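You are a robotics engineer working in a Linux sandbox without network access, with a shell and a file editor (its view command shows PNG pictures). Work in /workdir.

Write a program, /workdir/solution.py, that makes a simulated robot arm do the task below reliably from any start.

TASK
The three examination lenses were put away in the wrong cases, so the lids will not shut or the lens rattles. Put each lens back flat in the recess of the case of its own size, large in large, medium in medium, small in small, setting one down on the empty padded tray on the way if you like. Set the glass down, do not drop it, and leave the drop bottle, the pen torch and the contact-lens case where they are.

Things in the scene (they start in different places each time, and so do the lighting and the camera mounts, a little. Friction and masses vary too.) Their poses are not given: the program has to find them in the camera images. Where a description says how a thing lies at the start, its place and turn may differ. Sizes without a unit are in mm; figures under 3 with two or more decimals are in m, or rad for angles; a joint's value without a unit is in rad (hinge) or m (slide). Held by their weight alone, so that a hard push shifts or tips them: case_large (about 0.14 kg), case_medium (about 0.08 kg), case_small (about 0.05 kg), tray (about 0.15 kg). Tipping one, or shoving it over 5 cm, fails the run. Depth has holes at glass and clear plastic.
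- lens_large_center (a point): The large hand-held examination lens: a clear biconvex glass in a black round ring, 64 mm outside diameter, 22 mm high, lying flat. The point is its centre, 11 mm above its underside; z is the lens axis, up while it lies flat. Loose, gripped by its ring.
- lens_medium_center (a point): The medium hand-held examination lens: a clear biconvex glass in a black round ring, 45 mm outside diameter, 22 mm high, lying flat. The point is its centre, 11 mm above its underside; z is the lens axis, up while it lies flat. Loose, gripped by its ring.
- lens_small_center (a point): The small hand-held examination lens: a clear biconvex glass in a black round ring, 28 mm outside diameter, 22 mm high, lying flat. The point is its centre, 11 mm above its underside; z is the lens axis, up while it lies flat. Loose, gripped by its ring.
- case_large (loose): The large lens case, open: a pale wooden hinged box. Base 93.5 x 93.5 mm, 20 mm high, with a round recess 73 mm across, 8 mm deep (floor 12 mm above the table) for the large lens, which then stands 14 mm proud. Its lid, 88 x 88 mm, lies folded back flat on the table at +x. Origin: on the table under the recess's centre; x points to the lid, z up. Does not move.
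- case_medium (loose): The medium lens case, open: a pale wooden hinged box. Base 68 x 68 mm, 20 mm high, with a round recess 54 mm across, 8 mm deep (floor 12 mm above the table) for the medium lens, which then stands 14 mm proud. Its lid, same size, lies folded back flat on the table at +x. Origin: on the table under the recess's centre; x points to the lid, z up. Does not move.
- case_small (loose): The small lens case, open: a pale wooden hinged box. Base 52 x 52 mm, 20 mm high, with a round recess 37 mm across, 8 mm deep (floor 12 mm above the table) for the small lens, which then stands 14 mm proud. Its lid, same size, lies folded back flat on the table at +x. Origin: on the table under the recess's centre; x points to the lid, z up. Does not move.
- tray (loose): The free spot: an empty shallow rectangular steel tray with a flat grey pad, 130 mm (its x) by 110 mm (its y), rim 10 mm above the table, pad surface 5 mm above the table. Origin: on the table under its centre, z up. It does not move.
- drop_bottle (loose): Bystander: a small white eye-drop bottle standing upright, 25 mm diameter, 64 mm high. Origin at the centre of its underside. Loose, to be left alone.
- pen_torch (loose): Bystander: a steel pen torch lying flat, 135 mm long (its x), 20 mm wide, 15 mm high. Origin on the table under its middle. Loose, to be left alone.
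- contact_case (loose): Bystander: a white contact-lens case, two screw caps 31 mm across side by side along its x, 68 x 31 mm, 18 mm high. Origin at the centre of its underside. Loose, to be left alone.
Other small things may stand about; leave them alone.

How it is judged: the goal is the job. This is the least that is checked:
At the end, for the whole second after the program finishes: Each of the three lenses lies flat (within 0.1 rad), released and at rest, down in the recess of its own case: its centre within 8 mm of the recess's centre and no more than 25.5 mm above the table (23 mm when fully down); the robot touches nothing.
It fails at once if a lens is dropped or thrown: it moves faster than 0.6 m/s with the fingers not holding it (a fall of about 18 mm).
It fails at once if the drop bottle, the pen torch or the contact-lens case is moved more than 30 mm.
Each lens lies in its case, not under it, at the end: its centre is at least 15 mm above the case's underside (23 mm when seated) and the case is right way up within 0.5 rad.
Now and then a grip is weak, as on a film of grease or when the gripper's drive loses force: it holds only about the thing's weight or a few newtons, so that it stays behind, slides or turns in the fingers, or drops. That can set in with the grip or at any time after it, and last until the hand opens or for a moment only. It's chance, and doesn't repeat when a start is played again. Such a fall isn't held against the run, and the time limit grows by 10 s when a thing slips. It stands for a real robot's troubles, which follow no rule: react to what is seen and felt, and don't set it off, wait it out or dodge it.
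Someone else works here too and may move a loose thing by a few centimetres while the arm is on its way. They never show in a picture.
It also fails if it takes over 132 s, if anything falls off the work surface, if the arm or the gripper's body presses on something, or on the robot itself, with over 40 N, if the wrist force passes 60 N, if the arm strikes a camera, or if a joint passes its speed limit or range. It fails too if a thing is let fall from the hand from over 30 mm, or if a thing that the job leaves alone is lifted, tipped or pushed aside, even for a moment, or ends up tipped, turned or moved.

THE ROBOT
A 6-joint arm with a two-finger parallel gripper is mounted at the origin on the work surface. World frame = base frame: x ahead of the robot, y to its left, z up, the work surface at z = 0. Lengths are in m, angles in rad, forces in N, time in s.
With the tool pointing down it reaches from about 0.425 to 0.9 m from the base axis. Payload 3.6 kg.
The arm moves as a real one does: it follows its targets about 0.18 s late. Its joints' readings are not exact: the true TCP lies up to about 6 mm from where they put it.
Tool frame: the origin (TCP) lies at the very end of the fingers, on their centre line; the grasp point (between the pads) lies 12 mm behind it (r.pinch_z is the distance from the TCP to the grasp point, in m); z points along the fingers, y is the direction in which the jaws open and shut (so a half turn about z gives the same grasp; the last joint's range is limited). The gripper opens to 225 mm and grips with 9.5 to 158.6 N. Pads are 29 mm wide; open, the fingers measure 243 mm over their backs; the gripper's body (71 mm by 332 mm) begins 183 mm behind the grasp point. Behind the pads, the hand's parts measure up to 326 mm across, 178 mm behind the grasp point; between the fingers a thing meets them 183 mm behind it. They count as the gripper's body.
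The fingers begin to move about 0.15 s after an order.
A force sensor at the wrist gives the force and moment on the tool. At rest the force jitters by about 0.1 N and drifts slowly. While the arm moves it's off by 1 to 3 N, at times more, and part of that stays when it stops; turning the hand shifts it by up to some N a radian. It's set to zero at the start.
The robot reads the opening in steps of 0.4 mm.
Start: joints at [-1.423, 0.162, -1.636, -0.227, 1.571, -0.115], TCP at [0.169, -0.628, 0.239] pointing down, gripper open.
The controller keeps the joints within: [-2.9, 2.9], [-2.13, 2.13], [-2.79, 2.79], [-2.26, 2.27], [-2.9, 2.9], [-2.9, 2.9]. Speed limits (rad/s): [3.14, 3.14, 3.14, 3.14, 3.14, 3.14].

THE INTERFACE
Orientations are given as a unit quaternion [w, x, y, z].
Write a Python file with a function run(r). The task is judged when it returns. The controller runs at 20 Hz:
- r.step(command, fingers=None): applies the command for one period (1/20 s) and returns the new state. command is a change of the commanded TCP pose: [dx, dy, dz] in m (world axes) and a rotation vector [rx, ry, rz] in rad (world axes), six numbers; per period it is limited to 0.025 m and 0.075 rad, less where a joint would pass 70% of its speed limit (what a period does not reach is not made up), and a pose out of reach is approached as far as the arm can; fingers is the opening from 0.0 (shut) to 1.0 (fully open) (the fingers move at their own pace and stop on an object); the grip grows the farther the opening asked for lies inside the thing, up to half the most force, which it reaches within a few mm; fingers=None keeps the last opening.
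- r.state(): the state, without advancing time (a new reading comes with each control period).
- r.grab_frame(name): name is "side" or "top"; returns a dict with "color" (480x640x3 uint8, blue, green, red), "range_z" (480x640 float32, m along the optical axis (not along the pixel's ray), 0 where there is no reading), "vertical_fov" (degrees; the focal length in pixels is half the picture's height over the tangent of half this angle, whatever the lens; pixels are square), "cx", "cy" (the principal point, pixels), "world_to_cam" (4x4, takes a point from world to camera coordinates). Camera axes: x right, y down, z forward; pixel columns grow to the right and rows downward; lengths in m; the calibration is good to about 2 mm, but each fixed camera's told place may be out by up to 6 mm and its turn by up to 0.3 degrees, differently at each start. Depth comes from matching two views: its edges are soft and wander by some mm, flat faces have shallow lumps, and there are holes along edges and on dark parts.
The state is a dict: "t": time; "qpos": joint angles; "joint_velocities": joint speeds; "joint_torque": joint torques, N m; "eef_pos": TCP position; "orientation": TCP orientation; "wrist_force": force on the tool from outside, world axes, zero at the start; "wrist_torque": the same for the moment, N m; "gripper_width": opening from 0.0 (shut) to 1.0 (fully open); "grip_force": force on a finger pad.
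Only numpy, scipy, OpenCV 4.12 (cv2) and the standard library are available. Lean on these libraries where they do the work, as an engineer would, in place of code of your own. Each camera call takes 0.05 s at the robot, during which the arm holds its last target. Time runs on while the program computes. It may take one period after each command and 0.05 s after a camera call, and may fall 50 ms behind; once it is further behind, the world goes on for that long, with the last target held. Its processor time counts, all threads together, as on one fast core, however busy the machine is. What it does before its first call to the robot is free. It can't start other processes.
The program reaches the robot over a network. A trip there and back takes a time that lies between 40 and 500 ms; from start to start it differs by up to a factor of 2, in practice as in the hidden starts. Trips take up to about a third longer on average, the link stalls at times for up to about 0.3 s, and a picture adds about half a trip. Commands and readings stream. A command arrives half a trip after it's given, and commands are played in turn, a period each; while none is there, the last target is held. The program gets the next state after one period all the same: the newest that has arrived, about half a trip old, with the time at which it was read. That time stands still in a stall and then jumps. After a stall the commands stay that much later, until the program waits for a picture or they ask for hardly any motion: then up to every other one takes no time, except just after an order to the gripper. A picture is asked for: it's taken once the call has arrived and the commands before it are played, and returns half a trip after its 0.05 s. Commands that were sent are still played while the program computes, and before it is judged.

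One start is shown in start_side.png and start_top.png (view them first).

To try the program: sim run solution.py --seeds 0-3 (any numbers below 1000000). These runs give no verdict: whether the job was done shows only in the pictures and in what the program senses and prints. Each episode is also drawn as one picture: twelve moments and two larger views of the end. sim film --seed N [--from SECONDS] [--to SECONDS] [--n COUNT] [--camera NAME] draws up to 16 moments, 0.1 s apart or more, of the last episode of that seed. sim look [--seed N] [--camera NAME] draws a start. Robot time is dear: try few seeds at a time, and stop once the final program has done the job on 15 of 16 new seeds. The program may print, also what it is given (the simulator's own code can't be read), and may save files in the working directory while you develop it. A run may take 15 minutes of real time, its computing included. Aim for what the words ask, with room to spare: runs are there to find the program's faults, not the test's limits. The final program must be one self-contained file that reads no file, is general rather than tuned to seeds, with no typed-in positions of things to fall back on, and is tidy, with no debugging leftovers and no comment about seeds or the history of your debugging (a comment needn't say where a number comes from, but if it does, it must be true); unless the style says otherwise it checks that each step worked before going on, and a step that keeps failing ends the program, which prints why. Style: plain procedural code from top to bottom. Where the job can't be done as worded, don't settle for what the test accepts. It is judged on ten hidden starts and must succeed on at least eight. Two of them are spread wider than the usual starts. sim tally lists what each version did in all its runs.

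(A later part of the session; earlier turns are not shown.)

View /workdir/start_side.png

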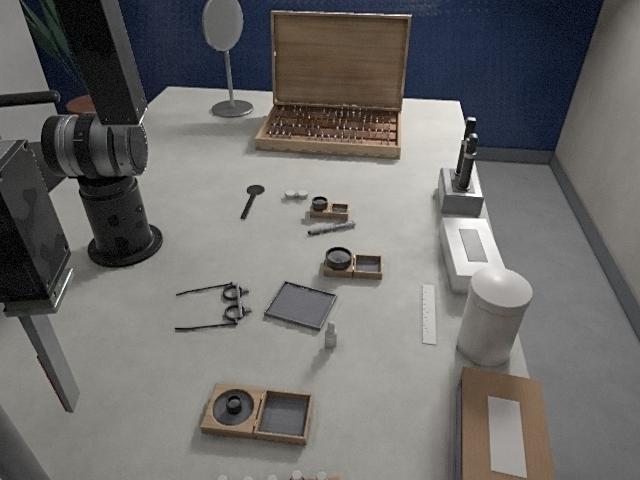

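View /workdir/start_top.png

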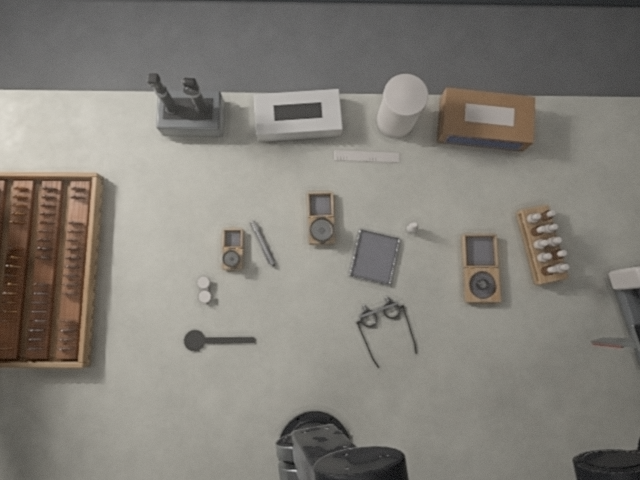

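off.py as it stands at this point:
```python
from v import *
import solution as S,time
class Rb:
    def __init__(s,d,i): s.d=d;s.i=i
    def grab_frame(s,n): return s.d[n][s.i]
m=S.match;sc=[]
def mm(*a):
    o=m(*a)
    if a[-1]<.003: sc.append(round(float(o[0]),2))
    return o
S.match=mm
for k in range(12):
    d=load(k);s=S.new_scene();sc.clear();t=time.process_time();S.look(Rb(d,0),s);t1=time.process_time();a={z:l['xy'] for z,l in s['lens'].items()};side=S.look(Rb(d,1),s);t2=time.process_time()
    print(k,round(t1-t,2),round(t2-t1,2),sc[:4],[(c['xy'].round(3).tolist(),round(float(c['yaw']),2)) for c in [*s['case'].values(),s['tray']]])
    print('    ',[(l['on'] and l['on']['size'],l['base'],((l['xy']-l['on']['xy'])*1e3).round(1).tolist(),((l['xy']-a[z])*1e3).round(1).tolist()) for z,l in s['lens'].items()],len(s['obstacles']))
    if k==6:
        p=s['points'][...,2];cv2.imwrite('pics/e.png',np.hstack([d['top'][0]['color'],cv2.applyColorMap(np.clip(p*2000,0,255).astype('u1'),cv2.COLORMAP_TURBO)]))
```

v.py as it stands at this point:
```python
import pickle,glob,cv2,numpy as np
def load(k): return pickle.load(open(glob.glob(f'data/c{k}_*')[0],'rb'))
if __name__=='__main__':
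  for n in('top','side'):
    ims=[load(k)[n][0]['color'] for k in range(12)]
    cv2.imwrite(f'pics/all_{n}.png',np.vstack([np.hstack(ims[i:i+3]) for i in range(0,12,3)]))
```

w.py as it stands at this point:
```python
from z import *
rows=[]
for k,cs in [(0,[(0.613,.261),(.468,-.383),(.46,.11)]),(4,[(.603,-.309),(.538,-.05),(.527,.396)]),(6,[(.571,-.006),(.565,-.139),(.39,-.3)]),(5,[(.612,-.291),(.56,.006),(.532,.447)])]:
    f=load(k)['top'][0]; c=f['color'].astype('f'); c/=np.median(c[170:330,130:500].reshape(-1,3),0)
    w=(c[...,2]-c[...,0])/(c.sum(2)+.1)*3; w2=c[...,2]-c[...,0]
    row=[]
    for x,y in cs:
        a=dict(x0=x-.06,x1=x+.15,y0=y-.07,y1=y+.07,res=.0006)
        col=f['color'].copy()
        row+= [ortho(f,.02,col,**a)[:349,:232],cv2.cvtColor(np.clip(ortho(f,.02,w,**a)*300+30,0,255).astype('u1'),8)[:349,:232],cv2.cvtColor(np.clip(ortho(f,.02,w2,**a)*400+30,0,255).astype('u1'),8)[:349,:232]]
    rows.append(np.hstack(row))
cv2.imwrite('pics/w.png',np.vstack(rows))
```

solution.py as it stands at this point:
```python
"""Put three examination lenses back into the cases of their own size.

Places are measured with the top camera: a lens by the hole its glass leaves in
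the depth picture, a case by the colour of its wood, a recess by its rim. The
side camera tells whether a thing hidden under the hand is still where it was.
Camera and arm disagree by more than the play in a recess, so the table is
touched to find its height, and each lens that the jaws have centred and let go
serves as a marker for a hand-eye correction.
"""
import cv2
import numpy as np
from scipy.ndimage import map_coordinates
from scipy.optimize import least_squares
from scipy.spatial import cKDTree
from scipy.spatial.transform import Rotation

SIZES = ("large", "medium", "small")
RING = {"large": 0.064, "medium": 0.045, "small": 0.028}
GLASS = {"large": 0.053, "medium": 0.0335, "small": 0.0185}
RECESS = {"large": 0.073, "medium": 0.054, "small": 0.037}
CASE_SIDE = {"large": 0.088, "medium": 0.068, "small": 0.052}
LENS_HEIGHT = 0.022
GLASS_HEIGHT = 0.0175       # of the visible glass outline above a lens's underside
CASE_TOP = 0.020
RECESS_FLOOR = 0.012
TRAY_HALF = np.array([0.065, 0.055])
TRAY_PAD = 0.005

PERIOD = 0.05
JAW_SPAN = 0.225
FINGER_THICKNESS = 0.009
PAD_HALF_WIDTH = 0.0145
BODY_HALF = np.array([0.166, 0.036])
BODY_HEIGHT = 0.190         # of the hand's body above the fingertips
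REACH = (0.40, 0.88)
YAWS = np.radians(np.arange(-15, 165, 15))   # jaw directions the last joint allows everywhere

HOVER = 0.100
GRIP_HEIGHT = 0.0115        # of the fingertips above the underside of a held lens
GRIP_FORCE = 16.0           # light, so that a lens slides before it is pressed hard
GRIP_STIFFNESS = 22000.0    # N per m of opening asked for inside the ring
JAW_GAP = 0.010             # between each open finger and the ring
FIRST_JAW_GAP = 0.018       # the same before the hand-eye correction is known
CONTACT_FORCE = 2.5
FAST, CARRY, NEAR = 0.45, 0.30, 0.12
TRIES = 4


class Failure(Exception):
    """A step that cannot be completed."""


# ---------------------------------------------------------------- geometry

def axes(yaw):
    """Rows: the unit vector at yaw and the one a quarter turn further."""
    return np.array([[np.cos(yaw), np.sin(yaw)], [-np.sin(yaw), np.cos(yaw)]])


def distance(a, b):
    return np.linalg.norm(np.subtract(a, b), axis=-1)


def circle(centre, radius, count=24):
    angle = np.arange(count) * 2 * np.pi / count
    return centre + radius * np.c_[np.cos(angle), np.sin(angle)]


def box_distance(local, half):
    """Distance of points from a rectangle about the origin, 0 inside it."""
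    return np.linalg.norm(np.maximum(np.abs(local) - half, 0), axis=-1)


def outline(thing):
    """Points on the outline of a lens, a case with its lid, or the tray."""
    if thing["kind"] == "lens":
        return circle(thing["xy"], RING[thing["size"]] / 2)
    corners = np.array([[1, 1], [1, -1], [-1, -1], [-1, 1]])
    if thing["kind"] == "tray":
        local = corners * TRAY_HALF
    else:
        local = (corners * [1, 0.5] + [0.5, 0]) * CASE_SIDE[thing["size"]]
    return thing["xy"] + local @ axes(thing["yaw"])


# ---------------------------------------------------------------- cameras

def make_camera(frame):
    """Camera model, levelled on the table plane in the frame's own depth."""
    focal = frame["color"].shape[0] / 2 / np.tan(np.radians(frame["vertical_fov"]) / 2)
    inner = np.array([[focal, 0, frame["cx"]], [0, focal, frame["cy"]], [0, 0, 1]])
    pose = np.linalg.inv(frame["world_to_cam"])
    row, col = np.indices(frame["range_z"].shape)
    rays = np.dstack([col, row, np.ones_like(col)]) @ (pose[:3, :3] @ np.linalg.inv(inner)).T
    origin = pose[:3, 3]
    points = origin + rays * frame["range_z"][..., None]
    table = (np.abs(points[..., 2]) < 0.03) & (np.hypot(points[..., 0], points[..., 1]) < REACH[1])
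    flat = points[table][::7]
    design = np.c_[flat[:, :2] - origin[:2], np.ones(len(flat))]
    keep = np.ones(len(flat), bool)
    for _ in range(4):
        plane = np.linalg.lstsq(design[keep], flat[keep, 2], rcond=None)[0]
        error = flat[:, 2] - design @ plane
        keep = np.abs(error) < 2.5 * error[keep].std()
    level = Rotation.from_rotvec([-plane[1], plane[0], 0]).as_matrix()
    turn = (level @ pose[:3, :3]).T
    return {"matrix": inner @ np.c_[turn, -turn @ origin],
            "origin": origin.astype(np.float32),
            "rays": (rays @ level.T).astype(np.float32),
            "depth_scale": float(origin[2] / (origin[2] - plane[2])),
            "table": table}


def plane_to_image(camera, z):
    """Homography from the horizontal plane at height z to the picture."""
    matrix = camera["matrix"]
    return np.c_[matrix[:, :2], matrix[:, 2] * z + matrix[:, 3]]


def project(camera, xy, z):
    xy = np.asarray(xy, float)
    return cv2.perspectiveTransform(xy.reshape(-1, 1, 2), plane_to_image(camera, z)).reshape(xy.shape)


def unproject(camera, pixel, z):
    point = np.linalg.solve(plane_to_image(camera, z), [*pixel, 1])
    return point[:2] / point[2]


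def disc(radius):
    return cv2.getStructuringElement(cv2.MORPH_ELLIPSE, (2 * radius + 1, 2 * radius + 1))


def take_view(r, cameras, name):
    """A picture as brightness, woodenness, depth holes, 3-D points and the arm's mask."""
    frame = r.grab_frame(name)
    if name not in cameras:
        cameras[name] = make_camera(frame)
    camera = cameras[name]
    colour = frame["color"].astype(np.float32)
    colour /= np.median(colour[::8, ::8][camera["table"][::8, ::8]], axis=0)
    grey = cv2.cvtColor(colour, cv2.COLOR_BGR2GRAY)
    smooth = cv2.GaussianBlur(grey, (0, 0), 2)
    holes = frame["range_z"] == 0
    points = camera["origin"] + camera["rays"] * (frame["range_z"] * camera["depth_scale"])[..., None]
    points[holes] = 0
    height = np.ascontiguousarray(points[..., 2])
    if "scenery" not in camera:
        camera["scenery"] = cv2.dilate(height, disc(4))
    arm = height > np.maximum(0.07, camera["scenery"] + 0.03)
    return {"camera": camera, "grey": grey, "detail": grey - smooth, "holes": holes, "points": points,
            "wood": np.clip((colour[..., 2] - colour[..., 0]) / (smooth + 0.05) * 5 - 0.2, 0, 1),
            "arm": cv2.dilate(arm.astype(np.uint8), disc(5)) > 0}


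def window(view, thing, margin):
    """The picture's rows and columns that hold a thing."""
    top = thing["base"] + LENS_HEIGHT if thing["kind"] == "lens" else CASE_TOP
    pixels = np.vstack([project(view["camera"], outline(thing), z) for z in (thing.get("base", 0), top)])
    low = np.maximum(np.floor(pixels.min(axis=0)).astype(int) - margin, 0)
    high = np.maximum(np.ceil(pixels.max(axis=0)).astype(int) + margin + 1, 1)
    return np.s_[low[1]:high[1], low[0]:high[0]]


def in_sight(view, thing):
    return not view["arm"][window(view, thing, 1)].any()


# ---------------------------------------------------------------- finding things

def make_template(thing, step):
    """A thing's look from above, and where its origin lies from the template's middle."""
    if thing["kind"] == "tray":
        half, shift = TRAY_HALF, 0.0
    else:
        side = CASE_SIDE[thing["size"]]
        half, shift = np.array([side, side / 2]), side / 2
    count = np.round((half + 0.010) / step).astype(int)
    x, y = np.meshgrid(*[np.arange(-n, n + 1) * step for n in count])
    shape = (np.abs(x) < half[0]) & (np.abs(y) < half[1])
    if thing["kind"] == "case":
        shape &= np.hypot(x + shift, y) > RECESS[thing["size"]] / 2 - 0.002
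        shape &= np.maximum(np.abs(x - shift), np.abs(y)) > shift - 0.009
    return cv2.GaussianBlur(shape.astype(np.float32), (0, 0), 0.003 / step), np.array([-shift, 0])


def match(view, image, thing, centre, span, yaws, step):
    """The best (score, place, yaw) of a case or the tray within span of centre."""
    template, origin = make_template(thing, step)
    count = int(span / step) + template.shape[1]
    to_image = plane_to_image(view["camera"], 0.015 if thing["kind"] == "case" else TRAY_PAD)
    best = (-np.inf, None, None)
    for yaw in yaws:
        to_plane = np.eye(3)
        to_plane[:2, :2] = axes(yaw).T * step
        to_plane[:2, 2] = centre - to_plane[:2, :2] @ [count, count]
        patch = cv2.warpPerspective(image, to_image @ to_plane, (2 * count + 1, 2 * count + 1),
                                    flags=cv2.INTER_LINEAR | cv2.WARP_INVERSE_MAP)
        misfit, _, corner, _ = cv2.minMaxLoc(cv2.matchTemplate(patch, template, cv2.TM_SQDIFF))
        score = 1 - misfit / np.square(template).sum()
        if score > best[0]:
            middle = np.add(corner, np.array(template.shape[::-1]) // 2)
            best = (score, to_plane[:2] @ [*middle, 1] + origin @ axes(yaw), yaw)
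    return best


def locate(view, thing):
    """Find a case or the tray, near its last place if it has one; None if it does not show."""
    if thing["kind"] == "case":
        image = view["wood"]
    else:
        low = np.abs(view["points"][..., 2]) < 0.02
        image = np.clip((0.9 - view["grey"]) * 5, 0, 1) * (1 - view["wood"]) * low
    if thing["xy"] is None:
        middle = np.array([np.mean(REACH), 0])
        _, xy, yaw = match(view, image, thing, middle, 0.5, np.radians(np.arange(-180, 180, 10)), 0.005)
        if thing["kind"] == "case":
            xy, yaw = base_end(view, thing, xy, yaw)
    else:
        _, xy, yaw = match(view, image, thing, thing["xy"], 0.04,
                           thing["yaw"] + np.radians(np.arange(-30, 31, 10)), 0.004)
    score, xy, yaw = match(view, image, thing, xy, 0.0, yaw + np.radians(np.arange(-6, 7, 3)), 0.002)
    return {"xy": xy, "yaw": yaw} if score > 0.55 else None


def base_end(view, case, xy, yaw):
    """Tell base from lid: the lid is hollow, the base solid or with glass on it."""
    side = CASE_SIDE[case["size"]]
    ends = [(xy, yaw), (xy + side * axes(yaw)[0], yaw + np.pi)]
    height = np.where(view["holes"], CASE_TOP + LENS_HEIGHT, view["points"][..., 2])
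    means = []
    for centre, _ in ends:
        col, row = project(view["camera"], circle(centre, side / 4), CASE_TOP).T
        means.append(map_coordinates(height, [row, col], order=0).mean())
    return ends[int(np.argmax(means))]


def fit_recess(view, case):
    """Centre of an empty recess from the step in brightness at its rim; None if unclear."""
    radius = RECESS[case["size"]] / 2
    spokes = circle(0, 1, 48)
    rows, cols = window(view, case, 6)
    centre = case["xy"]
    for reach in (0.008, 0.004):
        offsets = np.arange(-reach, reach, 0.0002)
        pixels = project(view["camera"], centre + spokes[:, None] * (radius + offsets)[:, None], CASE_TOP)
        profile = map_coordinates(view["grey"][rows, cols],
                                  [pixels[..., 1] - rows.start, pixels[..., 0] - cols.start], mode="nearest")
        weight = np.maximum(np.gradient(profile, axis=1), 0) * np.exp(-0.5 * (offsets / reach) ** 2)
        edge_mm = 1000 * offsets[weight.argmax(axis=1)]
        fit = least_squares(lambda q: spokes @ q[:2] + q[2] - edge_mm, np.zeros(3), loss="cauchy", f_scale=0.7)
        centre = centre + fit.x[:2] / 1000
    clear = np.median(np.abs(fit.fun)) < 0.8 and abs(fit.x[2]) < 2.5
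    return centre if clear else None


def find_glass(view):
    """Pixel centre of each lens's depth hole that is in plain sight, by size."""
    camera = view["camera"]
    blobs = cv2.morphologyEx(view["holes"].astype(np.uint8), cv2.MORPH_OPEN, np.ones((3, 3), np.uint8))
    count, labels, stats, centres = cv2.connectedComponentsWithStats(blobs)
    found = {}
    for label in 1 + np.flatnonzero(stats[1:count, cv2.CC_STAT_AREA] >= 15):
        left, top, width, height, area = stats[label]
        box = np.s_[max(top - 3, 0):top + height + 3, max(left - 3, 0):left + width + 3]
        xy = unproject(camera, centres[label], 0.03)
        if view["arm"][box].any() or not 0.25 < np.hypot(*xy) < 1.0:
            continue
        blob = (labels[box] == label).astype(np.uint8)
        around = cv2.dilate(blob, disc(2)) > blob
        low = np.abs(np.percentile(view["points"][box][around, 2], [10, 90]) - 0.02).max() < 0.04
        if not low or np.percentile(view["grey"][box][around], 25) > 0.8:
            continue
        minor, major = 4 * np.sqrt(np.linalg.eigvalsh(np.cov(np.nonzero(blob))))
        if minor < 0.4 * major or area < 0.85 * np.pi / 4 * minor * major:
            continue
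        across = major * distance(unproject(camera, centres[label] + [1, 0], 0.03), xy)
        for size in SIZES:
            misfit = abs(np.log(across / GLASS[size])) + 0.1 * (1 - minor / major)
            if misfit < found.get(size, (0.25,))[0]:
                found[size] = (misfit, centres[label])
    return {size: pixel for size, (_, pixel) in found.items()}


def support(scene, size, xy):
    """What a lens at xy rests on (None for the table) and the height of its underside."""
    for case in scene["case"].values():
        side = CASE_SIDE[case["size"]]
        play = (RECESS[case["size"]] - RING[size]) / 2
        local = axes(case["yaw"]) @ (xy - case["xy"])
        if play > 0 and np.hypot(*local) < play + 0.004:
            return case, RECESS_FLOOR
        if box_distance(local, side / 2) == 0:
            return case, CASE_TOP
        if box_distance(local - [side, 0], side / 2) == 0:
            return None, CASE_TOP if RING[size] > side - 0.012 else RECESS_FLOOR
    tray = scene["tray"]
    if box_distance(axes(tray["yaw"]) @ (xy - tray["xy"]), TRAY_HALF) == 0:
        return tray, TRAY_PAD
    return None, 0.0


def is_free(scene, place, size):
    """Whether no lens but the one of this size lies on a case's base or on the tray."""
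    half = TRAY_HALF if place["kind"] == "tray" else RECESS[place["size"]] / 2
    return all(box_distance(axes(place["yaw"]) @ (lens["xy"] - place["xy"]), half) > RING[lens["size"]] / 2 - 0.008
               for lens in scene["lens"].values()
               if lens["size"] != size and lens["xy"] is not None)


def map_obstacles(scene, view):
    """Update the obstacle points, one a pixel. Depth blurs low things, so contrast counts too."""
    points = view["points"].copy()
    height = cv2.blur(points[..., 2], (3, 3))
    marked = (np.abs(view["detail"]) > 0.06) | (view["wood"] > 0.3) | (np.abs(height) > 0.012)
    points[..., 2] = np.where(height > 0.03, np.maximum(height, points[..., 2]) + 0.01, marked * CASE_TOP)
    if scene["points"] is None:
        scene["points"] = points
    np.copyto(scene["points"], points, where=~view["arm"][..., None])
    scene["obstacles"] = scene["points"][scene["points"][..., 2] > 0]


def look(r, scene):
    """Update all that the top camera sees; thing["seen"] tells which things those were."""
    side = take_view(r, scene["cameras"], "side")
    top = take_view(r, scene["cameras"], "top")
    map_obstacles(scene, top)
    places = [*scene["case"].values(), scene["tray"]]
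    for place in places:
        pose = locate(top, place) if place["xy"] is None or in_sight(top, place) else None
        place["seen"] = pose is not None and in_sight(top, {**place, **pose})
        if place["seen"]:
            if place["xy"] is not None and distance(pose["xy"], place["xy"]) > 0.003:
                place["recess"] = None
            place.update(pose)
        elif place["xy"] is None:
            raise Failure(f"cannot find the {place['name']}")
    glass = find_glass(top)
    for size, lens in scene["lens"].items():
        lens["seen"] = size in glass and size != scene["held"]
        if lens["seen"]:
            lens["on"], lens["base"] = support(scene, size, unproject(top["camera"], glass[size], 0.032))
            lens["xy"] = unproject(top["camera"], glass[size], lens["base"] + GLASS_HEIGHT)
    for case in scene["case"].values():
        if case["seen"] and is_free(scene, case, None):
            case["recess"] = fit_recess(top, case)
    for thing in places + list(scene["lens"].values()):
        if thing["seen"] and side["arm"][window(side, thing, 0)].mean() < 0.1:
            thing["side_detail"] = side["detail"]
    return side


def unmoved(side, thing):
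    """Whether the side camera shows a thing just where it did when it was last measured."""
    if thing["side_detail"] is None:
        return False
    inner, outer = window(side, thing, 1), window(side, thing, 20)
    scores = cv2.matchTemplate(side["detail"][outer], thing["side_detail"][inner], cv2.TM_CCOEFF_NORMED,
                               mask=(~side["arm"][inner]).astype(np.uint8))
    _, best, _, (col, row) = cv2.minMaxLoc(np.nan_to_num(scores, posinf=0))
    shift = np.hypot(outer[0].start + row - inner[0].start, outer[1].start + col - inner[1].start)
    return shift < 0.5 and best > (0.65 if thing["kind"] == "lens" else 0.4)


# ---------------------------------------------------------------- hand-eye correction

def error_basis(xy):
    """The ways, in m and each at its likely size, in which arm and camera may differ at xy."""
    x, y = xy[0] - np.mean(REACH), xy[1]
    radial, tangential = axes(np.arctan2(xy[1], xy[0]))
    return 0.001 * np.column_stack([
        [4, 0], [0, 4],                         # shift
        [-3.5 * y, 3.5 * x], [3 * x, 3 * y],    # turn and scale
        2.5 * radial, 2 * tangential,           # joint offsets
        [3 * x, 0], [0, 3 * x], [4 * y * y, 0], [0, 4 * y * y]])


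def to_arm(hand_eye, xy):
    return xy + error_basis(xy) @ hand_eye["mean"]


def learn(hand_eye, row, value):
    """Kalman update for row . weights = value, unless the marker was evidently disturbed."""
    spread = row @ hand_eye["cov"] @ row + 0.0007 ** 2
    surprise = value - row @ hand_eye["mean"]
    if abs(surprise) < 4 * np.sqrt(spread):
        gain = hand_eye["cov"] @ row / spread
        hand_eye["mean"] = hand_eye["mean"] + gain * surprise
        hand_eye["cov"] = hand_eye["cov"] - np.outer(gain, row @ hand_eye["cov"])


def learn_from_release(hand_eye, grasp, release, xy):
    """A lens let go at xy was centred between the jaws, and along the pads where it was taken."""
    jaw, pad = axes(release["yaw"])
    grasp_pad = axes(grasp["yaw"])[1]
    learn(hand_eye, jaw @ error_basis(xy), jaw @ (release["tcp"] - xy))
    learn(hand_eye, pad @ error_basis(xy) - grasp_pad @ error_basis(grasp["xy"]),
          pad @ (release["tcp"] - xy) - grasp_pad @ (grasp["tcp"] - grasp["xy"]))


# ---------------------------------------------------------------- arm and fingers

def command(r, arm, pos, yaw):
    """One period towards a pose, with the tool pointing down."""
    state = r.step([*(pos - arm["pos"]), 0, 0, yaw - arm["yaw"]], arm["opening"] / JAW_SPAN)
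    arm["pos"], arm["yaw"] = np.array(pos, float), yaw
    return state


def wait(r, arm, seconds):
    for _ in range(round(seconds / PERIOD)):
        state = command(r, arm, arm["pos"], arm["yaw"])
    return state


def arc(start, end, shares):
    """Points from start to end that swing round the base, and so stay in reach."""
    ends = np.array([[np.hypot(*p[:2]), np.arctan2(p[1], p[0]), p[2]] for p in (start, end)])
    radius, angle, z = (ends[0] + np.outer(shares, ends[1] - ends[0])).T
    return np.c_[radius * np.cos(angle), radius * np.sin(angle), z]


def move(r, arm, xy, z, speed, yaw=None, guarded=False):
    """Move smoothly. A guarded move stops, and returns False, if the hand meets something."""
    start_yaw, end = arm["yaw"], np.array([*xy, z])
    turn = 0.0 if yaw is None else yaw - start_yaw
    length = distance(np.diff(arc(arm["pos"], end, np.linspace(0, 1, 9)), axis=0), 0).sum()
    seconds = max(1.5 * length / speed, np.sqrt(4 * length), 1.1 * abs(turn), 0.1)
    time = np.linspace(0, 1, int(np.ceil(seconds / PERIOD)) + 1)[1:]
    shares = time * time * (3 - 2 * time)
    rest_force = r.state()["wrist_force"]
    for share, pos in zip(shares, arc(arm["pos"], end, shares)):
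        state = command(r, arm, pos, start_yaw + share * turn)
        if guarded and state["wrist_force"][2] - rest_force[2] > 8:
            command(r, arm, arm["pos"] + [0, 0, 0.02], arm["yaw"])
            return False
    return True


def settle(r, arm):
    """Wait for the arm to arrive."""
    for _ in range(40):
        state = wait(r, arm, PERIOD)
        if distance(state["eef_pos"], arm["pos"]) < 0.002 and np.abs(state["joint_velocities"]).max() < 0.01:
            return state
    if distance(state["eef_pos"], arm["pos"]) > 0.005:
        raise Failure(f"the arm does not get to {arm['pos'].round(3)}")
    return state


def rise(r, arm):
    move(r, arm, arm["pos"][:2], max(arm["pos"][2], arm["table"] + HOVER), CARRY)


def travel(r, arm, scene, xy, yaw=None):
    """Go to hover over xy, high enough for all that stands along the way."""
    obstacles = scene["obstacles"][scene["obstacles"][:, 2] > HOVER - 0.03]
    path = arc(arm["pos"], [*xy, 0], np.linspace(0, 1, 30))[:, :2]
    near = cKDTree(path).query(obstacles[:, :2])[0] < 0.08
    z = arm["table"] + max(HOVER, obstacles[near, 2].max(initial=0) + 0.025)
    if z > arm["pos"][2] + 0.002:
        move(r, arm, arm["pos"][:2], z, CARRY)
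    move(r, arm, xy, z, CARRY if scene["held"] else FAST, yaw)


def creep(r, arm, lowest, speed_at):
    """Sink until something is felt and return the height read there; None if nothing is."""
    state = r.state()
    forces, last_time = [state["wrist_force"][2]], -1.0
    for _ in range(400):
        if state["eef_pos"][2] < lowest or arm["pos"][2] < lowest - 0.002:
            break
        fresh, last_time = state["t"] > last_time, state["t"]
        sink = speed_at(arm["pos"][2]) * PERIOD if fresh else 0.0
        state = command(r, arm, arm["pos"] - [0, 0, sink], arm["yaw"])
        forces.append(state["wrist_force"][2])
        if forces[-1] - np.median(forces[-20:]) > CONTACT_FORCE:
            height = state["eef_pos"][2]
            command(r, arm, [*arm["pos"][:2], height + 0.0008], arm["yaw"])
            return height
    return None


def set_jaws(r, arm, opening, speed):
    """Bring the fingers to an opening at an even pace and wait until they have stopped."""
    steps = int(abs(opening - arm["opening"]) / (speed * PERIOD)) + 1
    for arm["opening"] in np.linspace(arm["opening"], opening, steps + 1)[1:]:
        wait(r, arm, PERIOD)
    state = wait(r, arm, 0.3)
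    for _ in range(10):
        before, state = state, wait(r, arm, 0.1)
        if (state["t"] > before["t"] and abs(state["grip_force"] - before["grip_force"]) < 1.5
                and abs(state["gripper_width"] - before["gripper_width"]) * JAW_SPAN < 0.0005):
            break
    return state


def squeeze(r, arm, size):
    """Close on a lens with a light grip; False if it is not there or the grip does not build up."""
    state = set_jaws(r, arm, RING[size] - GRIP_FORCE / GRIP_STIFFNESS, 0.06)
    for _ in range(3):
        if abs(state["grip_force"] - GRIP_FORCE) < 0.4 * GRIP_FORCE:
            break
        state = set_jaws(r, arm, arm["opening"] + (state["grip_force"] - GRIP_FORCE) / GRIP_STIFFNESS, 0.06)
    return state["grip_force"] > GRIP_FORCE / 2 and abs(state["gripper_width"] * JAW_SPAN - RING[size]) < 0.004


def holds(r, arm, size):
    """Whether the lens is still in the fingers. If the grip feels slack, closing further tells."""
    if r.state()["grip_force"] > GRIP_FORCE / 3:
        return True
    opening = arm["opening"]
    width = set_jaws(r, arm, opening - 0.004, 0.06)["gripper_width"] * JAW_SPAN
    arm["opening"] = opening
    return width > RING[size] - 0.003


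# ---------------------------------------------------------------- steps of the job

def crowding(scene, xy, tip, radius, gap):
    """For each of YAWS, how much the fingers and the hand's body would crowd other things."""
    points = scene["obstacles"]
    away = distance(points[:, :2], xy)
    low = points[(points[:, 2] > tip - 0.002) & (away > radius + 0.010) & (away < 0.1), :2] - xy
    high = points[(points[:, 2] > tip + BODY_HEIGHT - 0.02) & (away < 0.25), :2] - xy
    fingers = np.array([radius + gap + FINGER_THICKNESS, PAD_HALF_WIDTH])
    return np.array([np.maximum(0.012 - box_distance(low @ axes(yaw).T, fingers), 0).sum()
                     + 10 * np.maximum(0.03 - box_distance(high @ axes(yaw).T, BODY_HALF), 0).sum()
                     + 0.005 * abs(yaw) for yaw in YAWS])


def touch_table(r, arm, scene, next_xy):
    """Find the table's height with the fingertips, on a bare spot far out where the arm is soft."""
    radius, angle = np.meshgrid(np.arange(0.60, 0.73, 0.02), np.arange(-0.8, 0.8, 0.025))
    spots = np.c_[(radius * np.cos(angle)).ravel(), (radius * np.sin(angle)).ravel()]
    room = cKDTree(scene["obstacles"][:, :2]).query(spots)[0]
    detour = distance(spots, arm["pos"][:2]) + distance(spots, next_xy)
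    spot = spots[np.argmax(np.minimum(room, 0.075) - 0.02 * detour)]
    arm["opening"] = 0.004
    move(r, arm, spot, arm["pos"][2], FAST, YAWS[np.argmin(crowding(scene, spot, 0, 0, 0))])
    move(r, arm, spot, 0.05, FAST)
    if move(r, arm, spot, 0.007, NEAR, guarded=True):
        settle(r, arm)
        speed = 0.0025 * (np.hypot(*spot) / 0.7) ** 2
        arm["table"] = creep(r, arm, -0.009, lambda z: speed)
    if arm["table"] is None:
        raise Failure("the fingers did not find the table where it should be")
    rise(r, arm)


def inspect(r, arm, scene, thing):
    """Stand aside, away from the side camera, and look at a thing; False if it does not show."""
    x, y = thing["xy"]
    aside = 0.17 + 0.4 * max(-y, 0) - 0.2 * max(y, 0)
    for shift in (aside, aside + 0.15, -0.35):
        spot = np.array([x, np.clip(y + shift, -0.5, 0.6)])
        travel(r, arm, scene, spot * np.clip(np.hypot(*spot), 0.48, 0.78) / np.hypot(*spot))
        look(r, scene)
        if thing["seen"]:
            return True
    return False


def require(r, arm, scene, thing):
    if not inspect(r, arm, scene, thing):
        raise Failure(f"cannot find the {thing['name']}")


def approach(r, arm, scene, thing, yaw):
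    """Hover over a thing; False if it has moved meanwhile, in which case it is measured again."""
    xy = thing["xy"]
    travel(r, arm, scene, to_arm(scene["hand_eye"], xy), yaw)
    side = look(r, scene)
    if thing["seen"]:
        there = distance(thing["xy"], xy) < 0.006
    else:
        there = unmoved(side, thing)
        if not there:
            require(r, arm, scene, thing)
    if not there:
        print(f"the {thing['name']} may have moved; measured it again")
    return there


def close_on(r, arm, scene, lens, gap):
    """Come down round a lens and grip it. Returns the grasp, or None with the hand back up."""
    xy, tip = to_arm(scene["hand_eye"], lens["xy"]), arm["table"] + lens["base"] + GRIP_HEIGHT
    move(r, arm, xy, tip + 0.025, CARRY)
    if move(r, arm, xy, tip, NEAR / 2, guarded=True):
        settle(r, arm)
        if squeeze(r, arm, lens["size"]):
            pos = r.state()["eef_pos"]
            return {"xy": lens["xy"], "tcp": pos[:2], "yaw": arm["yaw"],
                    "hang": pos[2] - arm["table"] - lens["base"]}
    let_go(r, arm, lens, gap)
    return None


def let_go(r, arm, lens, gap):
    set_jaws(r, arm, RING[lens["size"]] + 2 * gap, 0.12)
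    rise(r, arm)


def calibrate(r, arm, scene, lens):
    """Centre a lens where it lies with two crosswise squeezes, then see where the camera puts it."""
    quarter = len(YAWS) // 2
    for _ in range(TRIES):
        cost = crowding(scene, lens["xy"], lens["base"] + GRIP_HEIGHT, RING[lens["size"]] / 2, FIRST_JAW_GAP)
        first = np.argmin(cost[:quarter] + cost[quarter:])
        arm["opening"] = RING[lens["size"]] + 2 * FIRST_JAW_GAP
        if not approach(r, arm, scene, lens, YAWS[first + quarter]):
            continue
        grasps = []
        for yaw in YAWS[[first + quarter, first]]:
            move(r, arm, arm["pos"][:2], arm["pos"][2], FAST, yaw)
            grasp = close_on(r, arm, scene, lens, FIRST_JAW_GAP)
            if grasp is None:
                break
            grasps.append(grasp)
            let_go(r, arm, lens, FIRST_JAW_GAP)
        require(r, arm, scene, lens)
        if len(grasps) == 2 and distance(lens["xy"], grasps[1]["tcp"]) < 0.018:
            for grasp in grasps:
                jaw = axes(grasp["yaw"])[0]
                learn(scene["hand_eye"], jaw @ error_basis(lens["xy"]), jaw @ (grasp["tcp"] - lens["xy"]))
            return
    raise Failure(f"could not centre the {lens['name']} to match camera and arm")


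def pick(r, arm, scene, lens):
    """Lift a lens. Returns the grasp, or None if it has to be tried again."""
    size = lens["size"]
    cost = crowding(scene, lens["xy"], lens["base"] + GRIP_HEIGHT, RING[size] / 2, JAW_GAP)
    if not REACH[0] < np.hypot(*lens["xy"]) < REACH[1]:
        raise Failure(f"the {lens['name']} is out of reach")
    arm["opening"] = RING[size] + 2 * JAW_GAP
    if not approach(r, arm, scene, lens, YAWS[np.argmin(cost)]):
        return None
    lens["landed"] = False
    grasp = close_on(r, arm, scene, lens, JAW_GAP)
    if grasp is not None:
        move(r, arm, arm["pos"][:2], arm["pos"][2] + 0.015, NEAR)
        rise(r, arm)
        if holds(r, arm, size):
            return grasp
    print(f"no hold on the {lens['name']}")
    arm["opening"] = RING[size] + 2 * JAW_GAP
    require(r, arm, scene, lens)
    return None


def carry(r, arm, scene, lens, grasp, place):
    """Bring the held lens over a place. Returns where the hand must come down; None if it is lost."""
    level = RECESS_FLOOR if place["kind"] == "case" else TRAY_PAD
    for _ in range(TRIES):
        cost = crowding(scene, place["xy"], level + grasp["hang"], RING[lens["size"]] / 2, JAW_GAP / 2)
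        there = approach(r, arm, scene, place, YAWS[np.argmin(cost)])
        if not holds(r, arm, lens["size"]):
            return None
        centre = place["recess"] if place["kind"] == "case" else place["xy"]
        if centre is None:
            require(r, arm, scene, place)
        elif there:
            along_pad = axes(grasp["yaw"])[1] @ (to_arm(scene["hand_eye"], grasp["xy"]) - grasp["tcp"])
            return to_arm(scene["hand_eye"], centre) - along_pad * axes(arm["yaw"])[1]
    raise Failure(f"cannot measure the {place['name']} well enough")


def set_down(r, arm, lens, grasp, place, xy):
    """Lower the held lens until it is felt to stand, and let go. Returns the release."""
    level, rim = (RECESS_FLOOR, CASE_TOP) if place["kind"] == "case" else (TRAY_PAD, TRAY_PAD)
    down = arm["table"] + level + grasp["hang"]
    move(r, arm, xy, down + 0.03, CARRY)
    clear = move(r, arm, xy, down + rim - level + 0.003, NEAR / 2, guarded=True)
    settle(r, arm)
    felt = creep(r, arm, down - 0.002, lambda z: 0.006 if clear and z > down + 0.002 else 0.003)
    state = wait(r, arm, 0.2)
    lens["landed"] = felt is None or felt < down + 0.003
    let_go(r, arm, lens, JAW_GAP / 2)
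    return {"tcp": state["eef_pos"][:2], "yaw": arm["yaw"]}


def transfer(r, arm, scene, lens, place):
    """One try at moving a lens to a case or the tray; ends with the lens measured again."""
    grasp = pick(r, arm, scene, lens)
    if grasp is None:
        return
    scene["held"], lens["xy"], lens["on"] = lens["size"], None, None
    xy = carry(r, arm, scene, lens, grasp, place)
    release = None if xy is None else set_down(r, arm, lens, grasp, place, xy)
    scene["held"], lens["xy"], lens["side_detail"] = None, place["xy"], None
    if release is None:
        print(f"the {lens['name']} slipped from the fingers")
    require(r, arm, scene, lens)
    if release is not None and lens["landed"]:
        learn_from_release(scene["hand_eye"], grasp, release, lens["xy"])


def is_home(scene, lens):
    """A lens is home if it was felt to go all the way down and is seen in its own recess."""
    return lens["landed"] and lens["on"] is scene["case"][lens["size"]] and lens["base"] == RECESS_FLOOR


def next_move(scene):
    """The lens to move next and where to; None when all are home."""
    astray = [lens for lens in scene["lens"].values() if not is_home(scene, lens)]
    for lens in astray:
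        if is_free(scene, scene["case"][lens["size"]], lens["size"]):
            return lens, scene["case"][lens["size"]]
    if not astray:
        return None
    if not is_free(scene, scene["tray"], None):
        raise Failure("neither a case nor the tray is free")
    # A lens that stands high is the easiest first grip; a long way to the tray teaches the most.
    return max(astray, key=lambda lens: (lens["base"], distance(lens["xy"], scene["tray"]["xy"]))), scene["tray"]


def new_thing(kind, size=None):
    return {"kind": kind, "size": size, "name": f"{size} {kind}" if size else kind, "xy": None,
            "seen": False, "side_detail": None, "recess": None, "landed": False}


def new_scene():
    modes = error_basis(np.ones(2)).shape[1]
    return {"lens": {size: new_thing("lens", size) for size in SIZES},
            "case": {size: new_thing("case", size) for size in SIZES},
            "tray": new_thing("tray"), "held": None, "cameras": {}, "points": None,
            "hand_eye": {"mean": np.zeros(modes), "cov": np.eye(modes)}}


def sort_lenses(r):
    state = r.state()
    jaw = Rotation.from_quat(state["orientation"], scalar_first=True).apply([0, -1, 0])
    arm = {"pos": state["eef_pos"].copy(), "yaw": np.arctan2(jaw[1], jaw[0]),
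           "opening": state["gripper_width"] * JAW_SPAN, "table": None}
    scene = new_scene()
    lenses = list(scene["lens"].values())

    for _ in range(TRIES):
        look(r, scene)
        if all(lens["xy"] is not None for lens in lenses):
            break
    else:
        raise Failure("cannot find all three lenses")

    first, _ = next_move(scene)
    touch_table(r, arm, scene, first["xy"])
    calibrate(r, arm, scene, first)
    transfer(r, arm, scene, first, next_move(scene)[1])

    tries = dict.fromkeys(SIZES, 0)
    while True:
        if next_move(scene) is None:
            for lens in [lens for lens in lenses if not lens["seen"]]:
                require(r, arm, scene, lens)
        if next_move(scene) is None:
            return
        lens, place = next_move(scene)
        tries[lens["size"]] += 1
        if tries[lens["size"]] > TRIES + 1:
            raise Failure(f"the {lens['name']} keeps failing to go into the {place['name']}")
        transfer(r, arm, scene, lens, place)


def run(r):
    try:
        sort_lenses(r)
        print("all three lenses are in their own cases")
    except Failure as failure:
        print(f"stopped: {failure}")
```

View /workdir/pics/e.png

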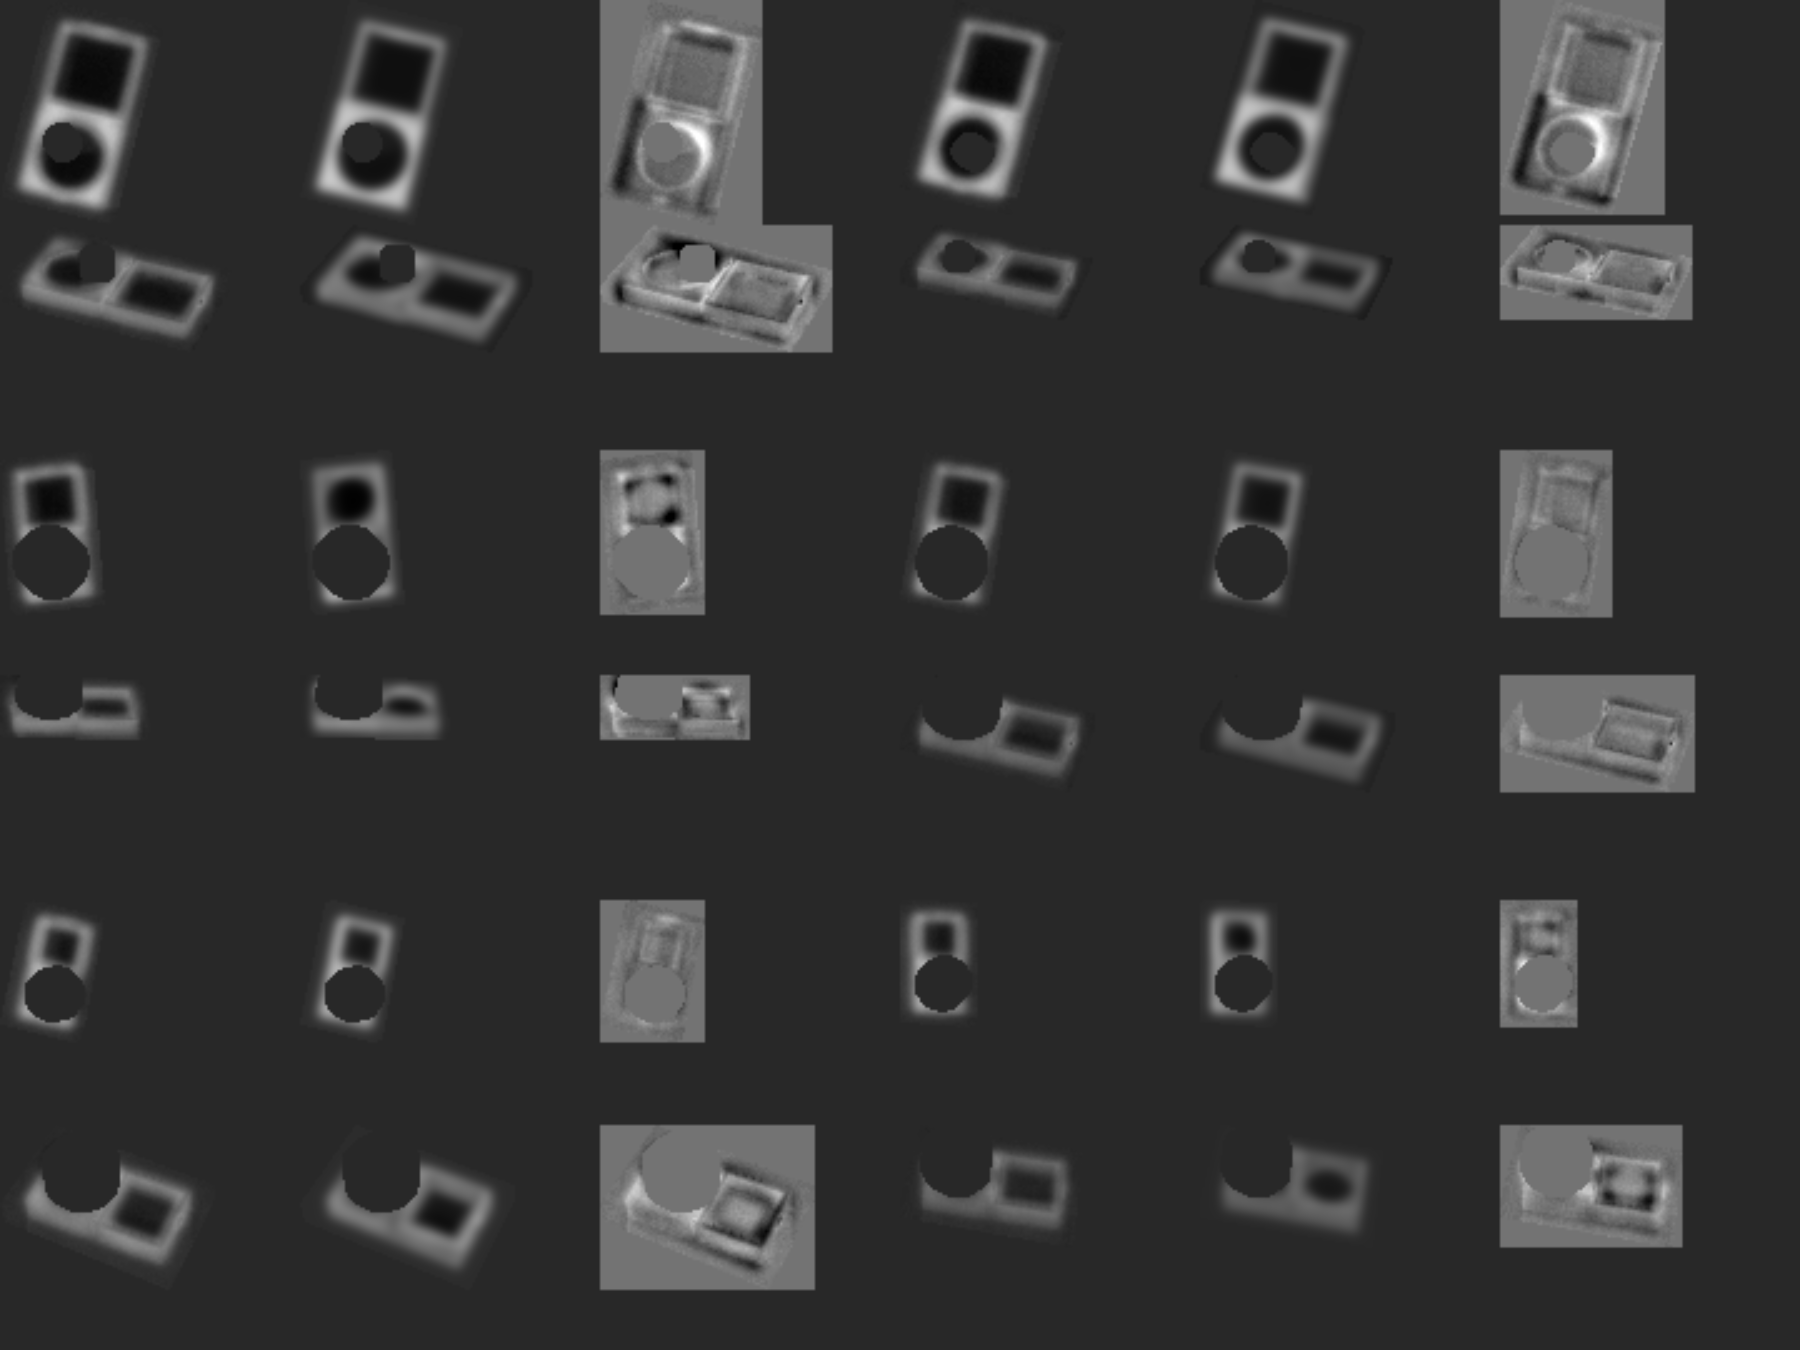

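```bash
cd /workdir; python3 - <<'E'
s=open('solution.py').read()
s=s.replace("(smooth + 0.05) * 5 - 0.2, 0, 1)","(smooth + 0.05) * 3 - 0.05, 0, 1)").replace("0.003 / step","0.005 / step").replace("RECESS[thing[\"size\"]] / 2 - 0.002","RECESS[thing[\"size\"]] / 2").replace("shift - 0.009","shift - 0.008")
open('solution.py','w').write(s)
E
python3 off.py; python3 - <<'E'
from v import *
import solution as S
class Rb:
    def __init__(s,d,i): s.d=d;s.i=i
    def grab_frame(s,n): return s.d[n][s.i]
cv2.imwrite('pics/w.png',np.hstack([S.take_view(Rb(load(k),0),{},'top')['wood'][150:330] for k in(0,6,4)]).__mul__(255).astype('u1'))
E
```

View /workdir/pics/w.png

```text
0 0.45 0.06 [0.89, 0.73, 0.69, 0.95] [([0.463, 0.099], -0.23), ([0.616, 0.257], 0.12), ([0.47, -0.387], 6.0), ([0.572, -0.172], -3.04)]
     [('medium', 0.02, [-3.4, 2.3], [0.0, 0.0]), ('small', 0.02, [-1.6, 2.0], [0.0, 0.0]), ('large', 0.012, [12.8, 11.5], [0.0, 0.0])] 111639
1 0.4 0.06 [0.84, 0.82, 0.83, 0.94] [([0.511, 0.295], 0.23), ([0.568, -0.055], -0.05), ([0.576, 0.197], 0.0), ([0.561, -0.392], 2.79)]
Traceback (most recent call last):
  File "/workdir/off.py", line 15, in <module>
    print('    ',[(l['on'] and l['on']['size'],l['base'],((l['xy']-l['on']['xy'])*1e3).round(1).tolist(),((l['xy']-a[z])*1e3).round(1).tolist()) for z,l in s['lens'].items()],len(s['obstacles']))
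                                                                   ~~~~~~~^^^^^^
TypeError: 'NoneType' object is not subscriptable
```

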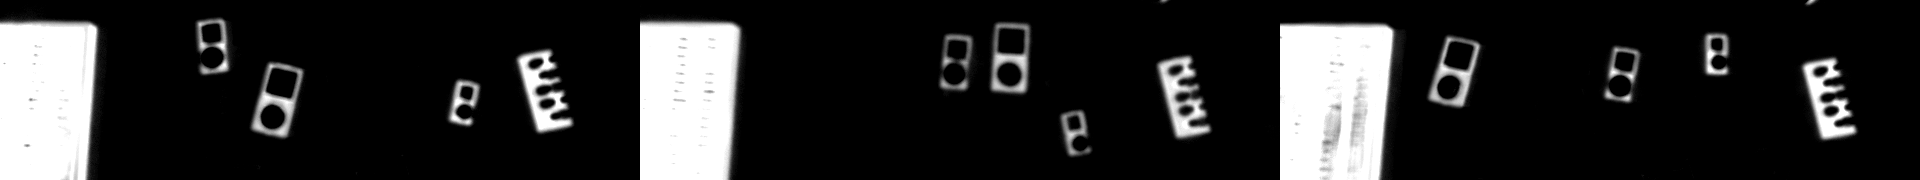

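```bash
cd /workdir; python3 - <<'E'
s=open('solution.py').read()
s=s.replace('''        misfit, _, corner, _ = cv2.minMaxLoc(cv2.matchTemplate(patch, template, cv2.TM_SQDIFF))
        score = 1 - misfit / np.square(template).sum()
''','''        likeness = cv2.matchTemplate(patch, template, cv2.TM_CCOEFF_NORMED)
        contrast = cv2.matchTemplate(patch, template, cv2.TM_CCOEFF) / (template.var() * template.size)
        _, score, _, corner = cv2.minMaxLoc(likeness * (contrast > 0.25))
''')
open('solution.py','w').write(s)
s=open('off.py').read()
s=s.replace("((l['xy']-l['on']['xy'])*1e3)","((l['xy']-(l['on']['xy'] if l['on'] else 0))*1e3)")
open('off.py','w').write(s)
E
python3 off.py
```

View /workdir/pics/e.png

```text
0 0.45 0.06 [0.91, 0.73, 0.75, 0.89] [([0.463, 0.099], -0.23), ([0.616, 0.257], 0.12), ([0.47, -0.387], 6.0), ([0.572, -0.172], -3.04)]
     [('medium', 0.02, [-3.4, 2.3], [0.0, 0.0]), ('small', 0.02, [-1.6, 2.0], [0.0, 0.0]), ('large', 0.012, [12.8, 11.5], [0.0, 0.0])] 111639
1 0.45 0.07 [0.93, 0.82, 0.82, 0.89] [([0.511, 0.295], 0.23), ([0.568, -0.055], -0.05), ([0.576, 0.197], 0.0), ([0.561, -0.392], 2.79)]
     [('medium', 0.02, [-2.2, 1.8], [-0.1, 1.1]), ('small', 0.02, [-1.4, 1.3], [0.0, 0.0]), (None, 0.0, [290.1, -406.9], [-222.5, -696.7])] 118854
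2 0.49 0.07 [0.93, 0.83, 0.74, 0.78] [([0.465, 0.04], -0.23), ([0.542, -0.115], -0.23), ([0.595, -0.351], 6.11), ([0.32, -0.538], 3.04)]
     [('medium', 0.02, [-2.4, 1.1], [0.0, 0.0]), ('small', 0.02, [-1.3, 1.0], [0.0, 0.0]), ('large', 0.012, [-2.0, 5.6], [0.0, 0.0])] 118095
3 0.46 0.06 [0.91, 0.81, 0.8, 0.78] [([0.554, 0.053], 0.05), ([0.47, -0.077], -0.17), ([0.436, -0.268], 0.0), ([0.321, -0.544], 1.41)]
     [('medium', 0.02, [-1.4, 0.6], [0.0, 0.0]), ('small', 0.02, [-2.0, 0.9], [1.3, 0.1]), ('large', 0.012, [-1.7, 8.3], [0.0, 0.0])] 113739
4 0.44 0.07 [0.9, 0.8, 0.73, 0.88] [([0.536, 0.399], -0.23), ([0.542, -0.054], -0.17), ([0.606, -0.31], -0.05), ([0.644, 0.083], 3.02)]
     [('medium', 0.02, [-3.1, 4.0], [0.3, 1.1]), (None, 0.0, [328.6, -375.6], [-275.9, -65.2]), ('large', 0.012, [-6.0, -0.4], [0.0, 0.0])] 119923
5 0.46 0.06 [0.92, 0.8, 0.77, 0.87] [([0.614, -0.3], -0.12), ([0.56, 0.004], -0.23), ([0.532, 0.446], 6.16), ([0.422, -0.023], -3.09)]
     [('medium', 0.02, [-1.4, 0.3], [-1.1, -1.4]), ('small', 0.02, [0.1, 1.8], [1.1, -0.3]), ('large', 0.012, [-0.1, 6.5], [0.0, 0.0])] 116983
6 0.45 0.07 [0.94, 0.72, 0.79, 0.72] [([0.574, -0.146], -0.05), ([0.571, -0.003], -0.07), ([0.396, -0.322], 0.17), ([0.48, 0.405], -1.57)]
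     [('medium', 0.02, [-1.8, 2.0], [0.0, 0.0]), ('small', 0.02, [-3.2, 1.2], [0.0, 0.0]), (None, 0.0, [864.6, -59.5], [300.6, 75.7])] 111517
7 0.44 0.06 [0.93, 0.79, 0.78, 0.77] [([0.578, -0.088], -0.12), ([0.455, 0.145], 0.17), ([0.506, 0.299], 6.16), ([0.335, -0.537], -3.07)]
     [('medium', 0.02, [-3.1, 2.8], [0.0, 0.0]), ('small', 0.02, [-2.4, 1.3], [-0.1, -0.1]), ('large', 0.012, [-1.1, 12.2], [0.0, 0.0])] 115827
8 0.45 0.07 [0.9, 0.77, 0.75, 0.78] [([0.435, -0.138], 0.12), ([0.561, 0.104], -0.05), ([0.527, -0.406], -0.12), ([0.346, -0.549], 1.69)]
     [('medium', 0.02, [-1.7, 1.8], [0.0, 0.0]), ('small', 0.02, [-3.1, 0.7], [0.0, 0.0]), ('large', 0.012, [-2.8, -1.6], [148.2, 290.7])] 114177
9 0.45 0.07 [0.86, 0.79, 0.75, 0.74] [([0.601, 0.355], 0.12), ([0.477, 0.192], 0.17), ([0.529, -0.382], -0.23), ([0.506, -0.109], -1.27)]
     [('medium', 0.02, [-1.8, 1.2], [-0.2, 0.3]), ('small', 0.02, [-1.1, 1.9], [0.0, 0.0]), ('large', 0.012, [4.0, 4.3], [0.0, 0.0])] 119608
10 0.49 0.06 [0.92, 0.78, 0.77, 0.89] [([0.512, 0.132], -0.17), ([0.627, -0.026], 0.17), ([0.606, 0.301], -0.12), ([0.6, -0.341], 0.42)]
     [('medium', 0.02, [-3.3, 2.5], [-0.3, 0.4]), ('small', 0.02, [-3.3, 2.6], [0.0, 0.0]), ('large', 0.012, [-5.6, 5.6], [0.2, -0.1])] 111431
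11 0.45 0.06 [0.92, 0.74, 0.8, 0.89] [([0.474, -0.217], -0.23), ([0.586, 0.319], -0.17), ([0.551, 0.117], 0.0), ([0.56, -0.39], -3.14)]
     [('medium', 0.02, [-1.6, 2.5], [0.0, 0.0]), ('small', 0.02, [-2.2, 1.9], [0.0, 0.0]), ('large', 0.012, [3.8, 6.6], [0.0, 0.0])] 120532
```

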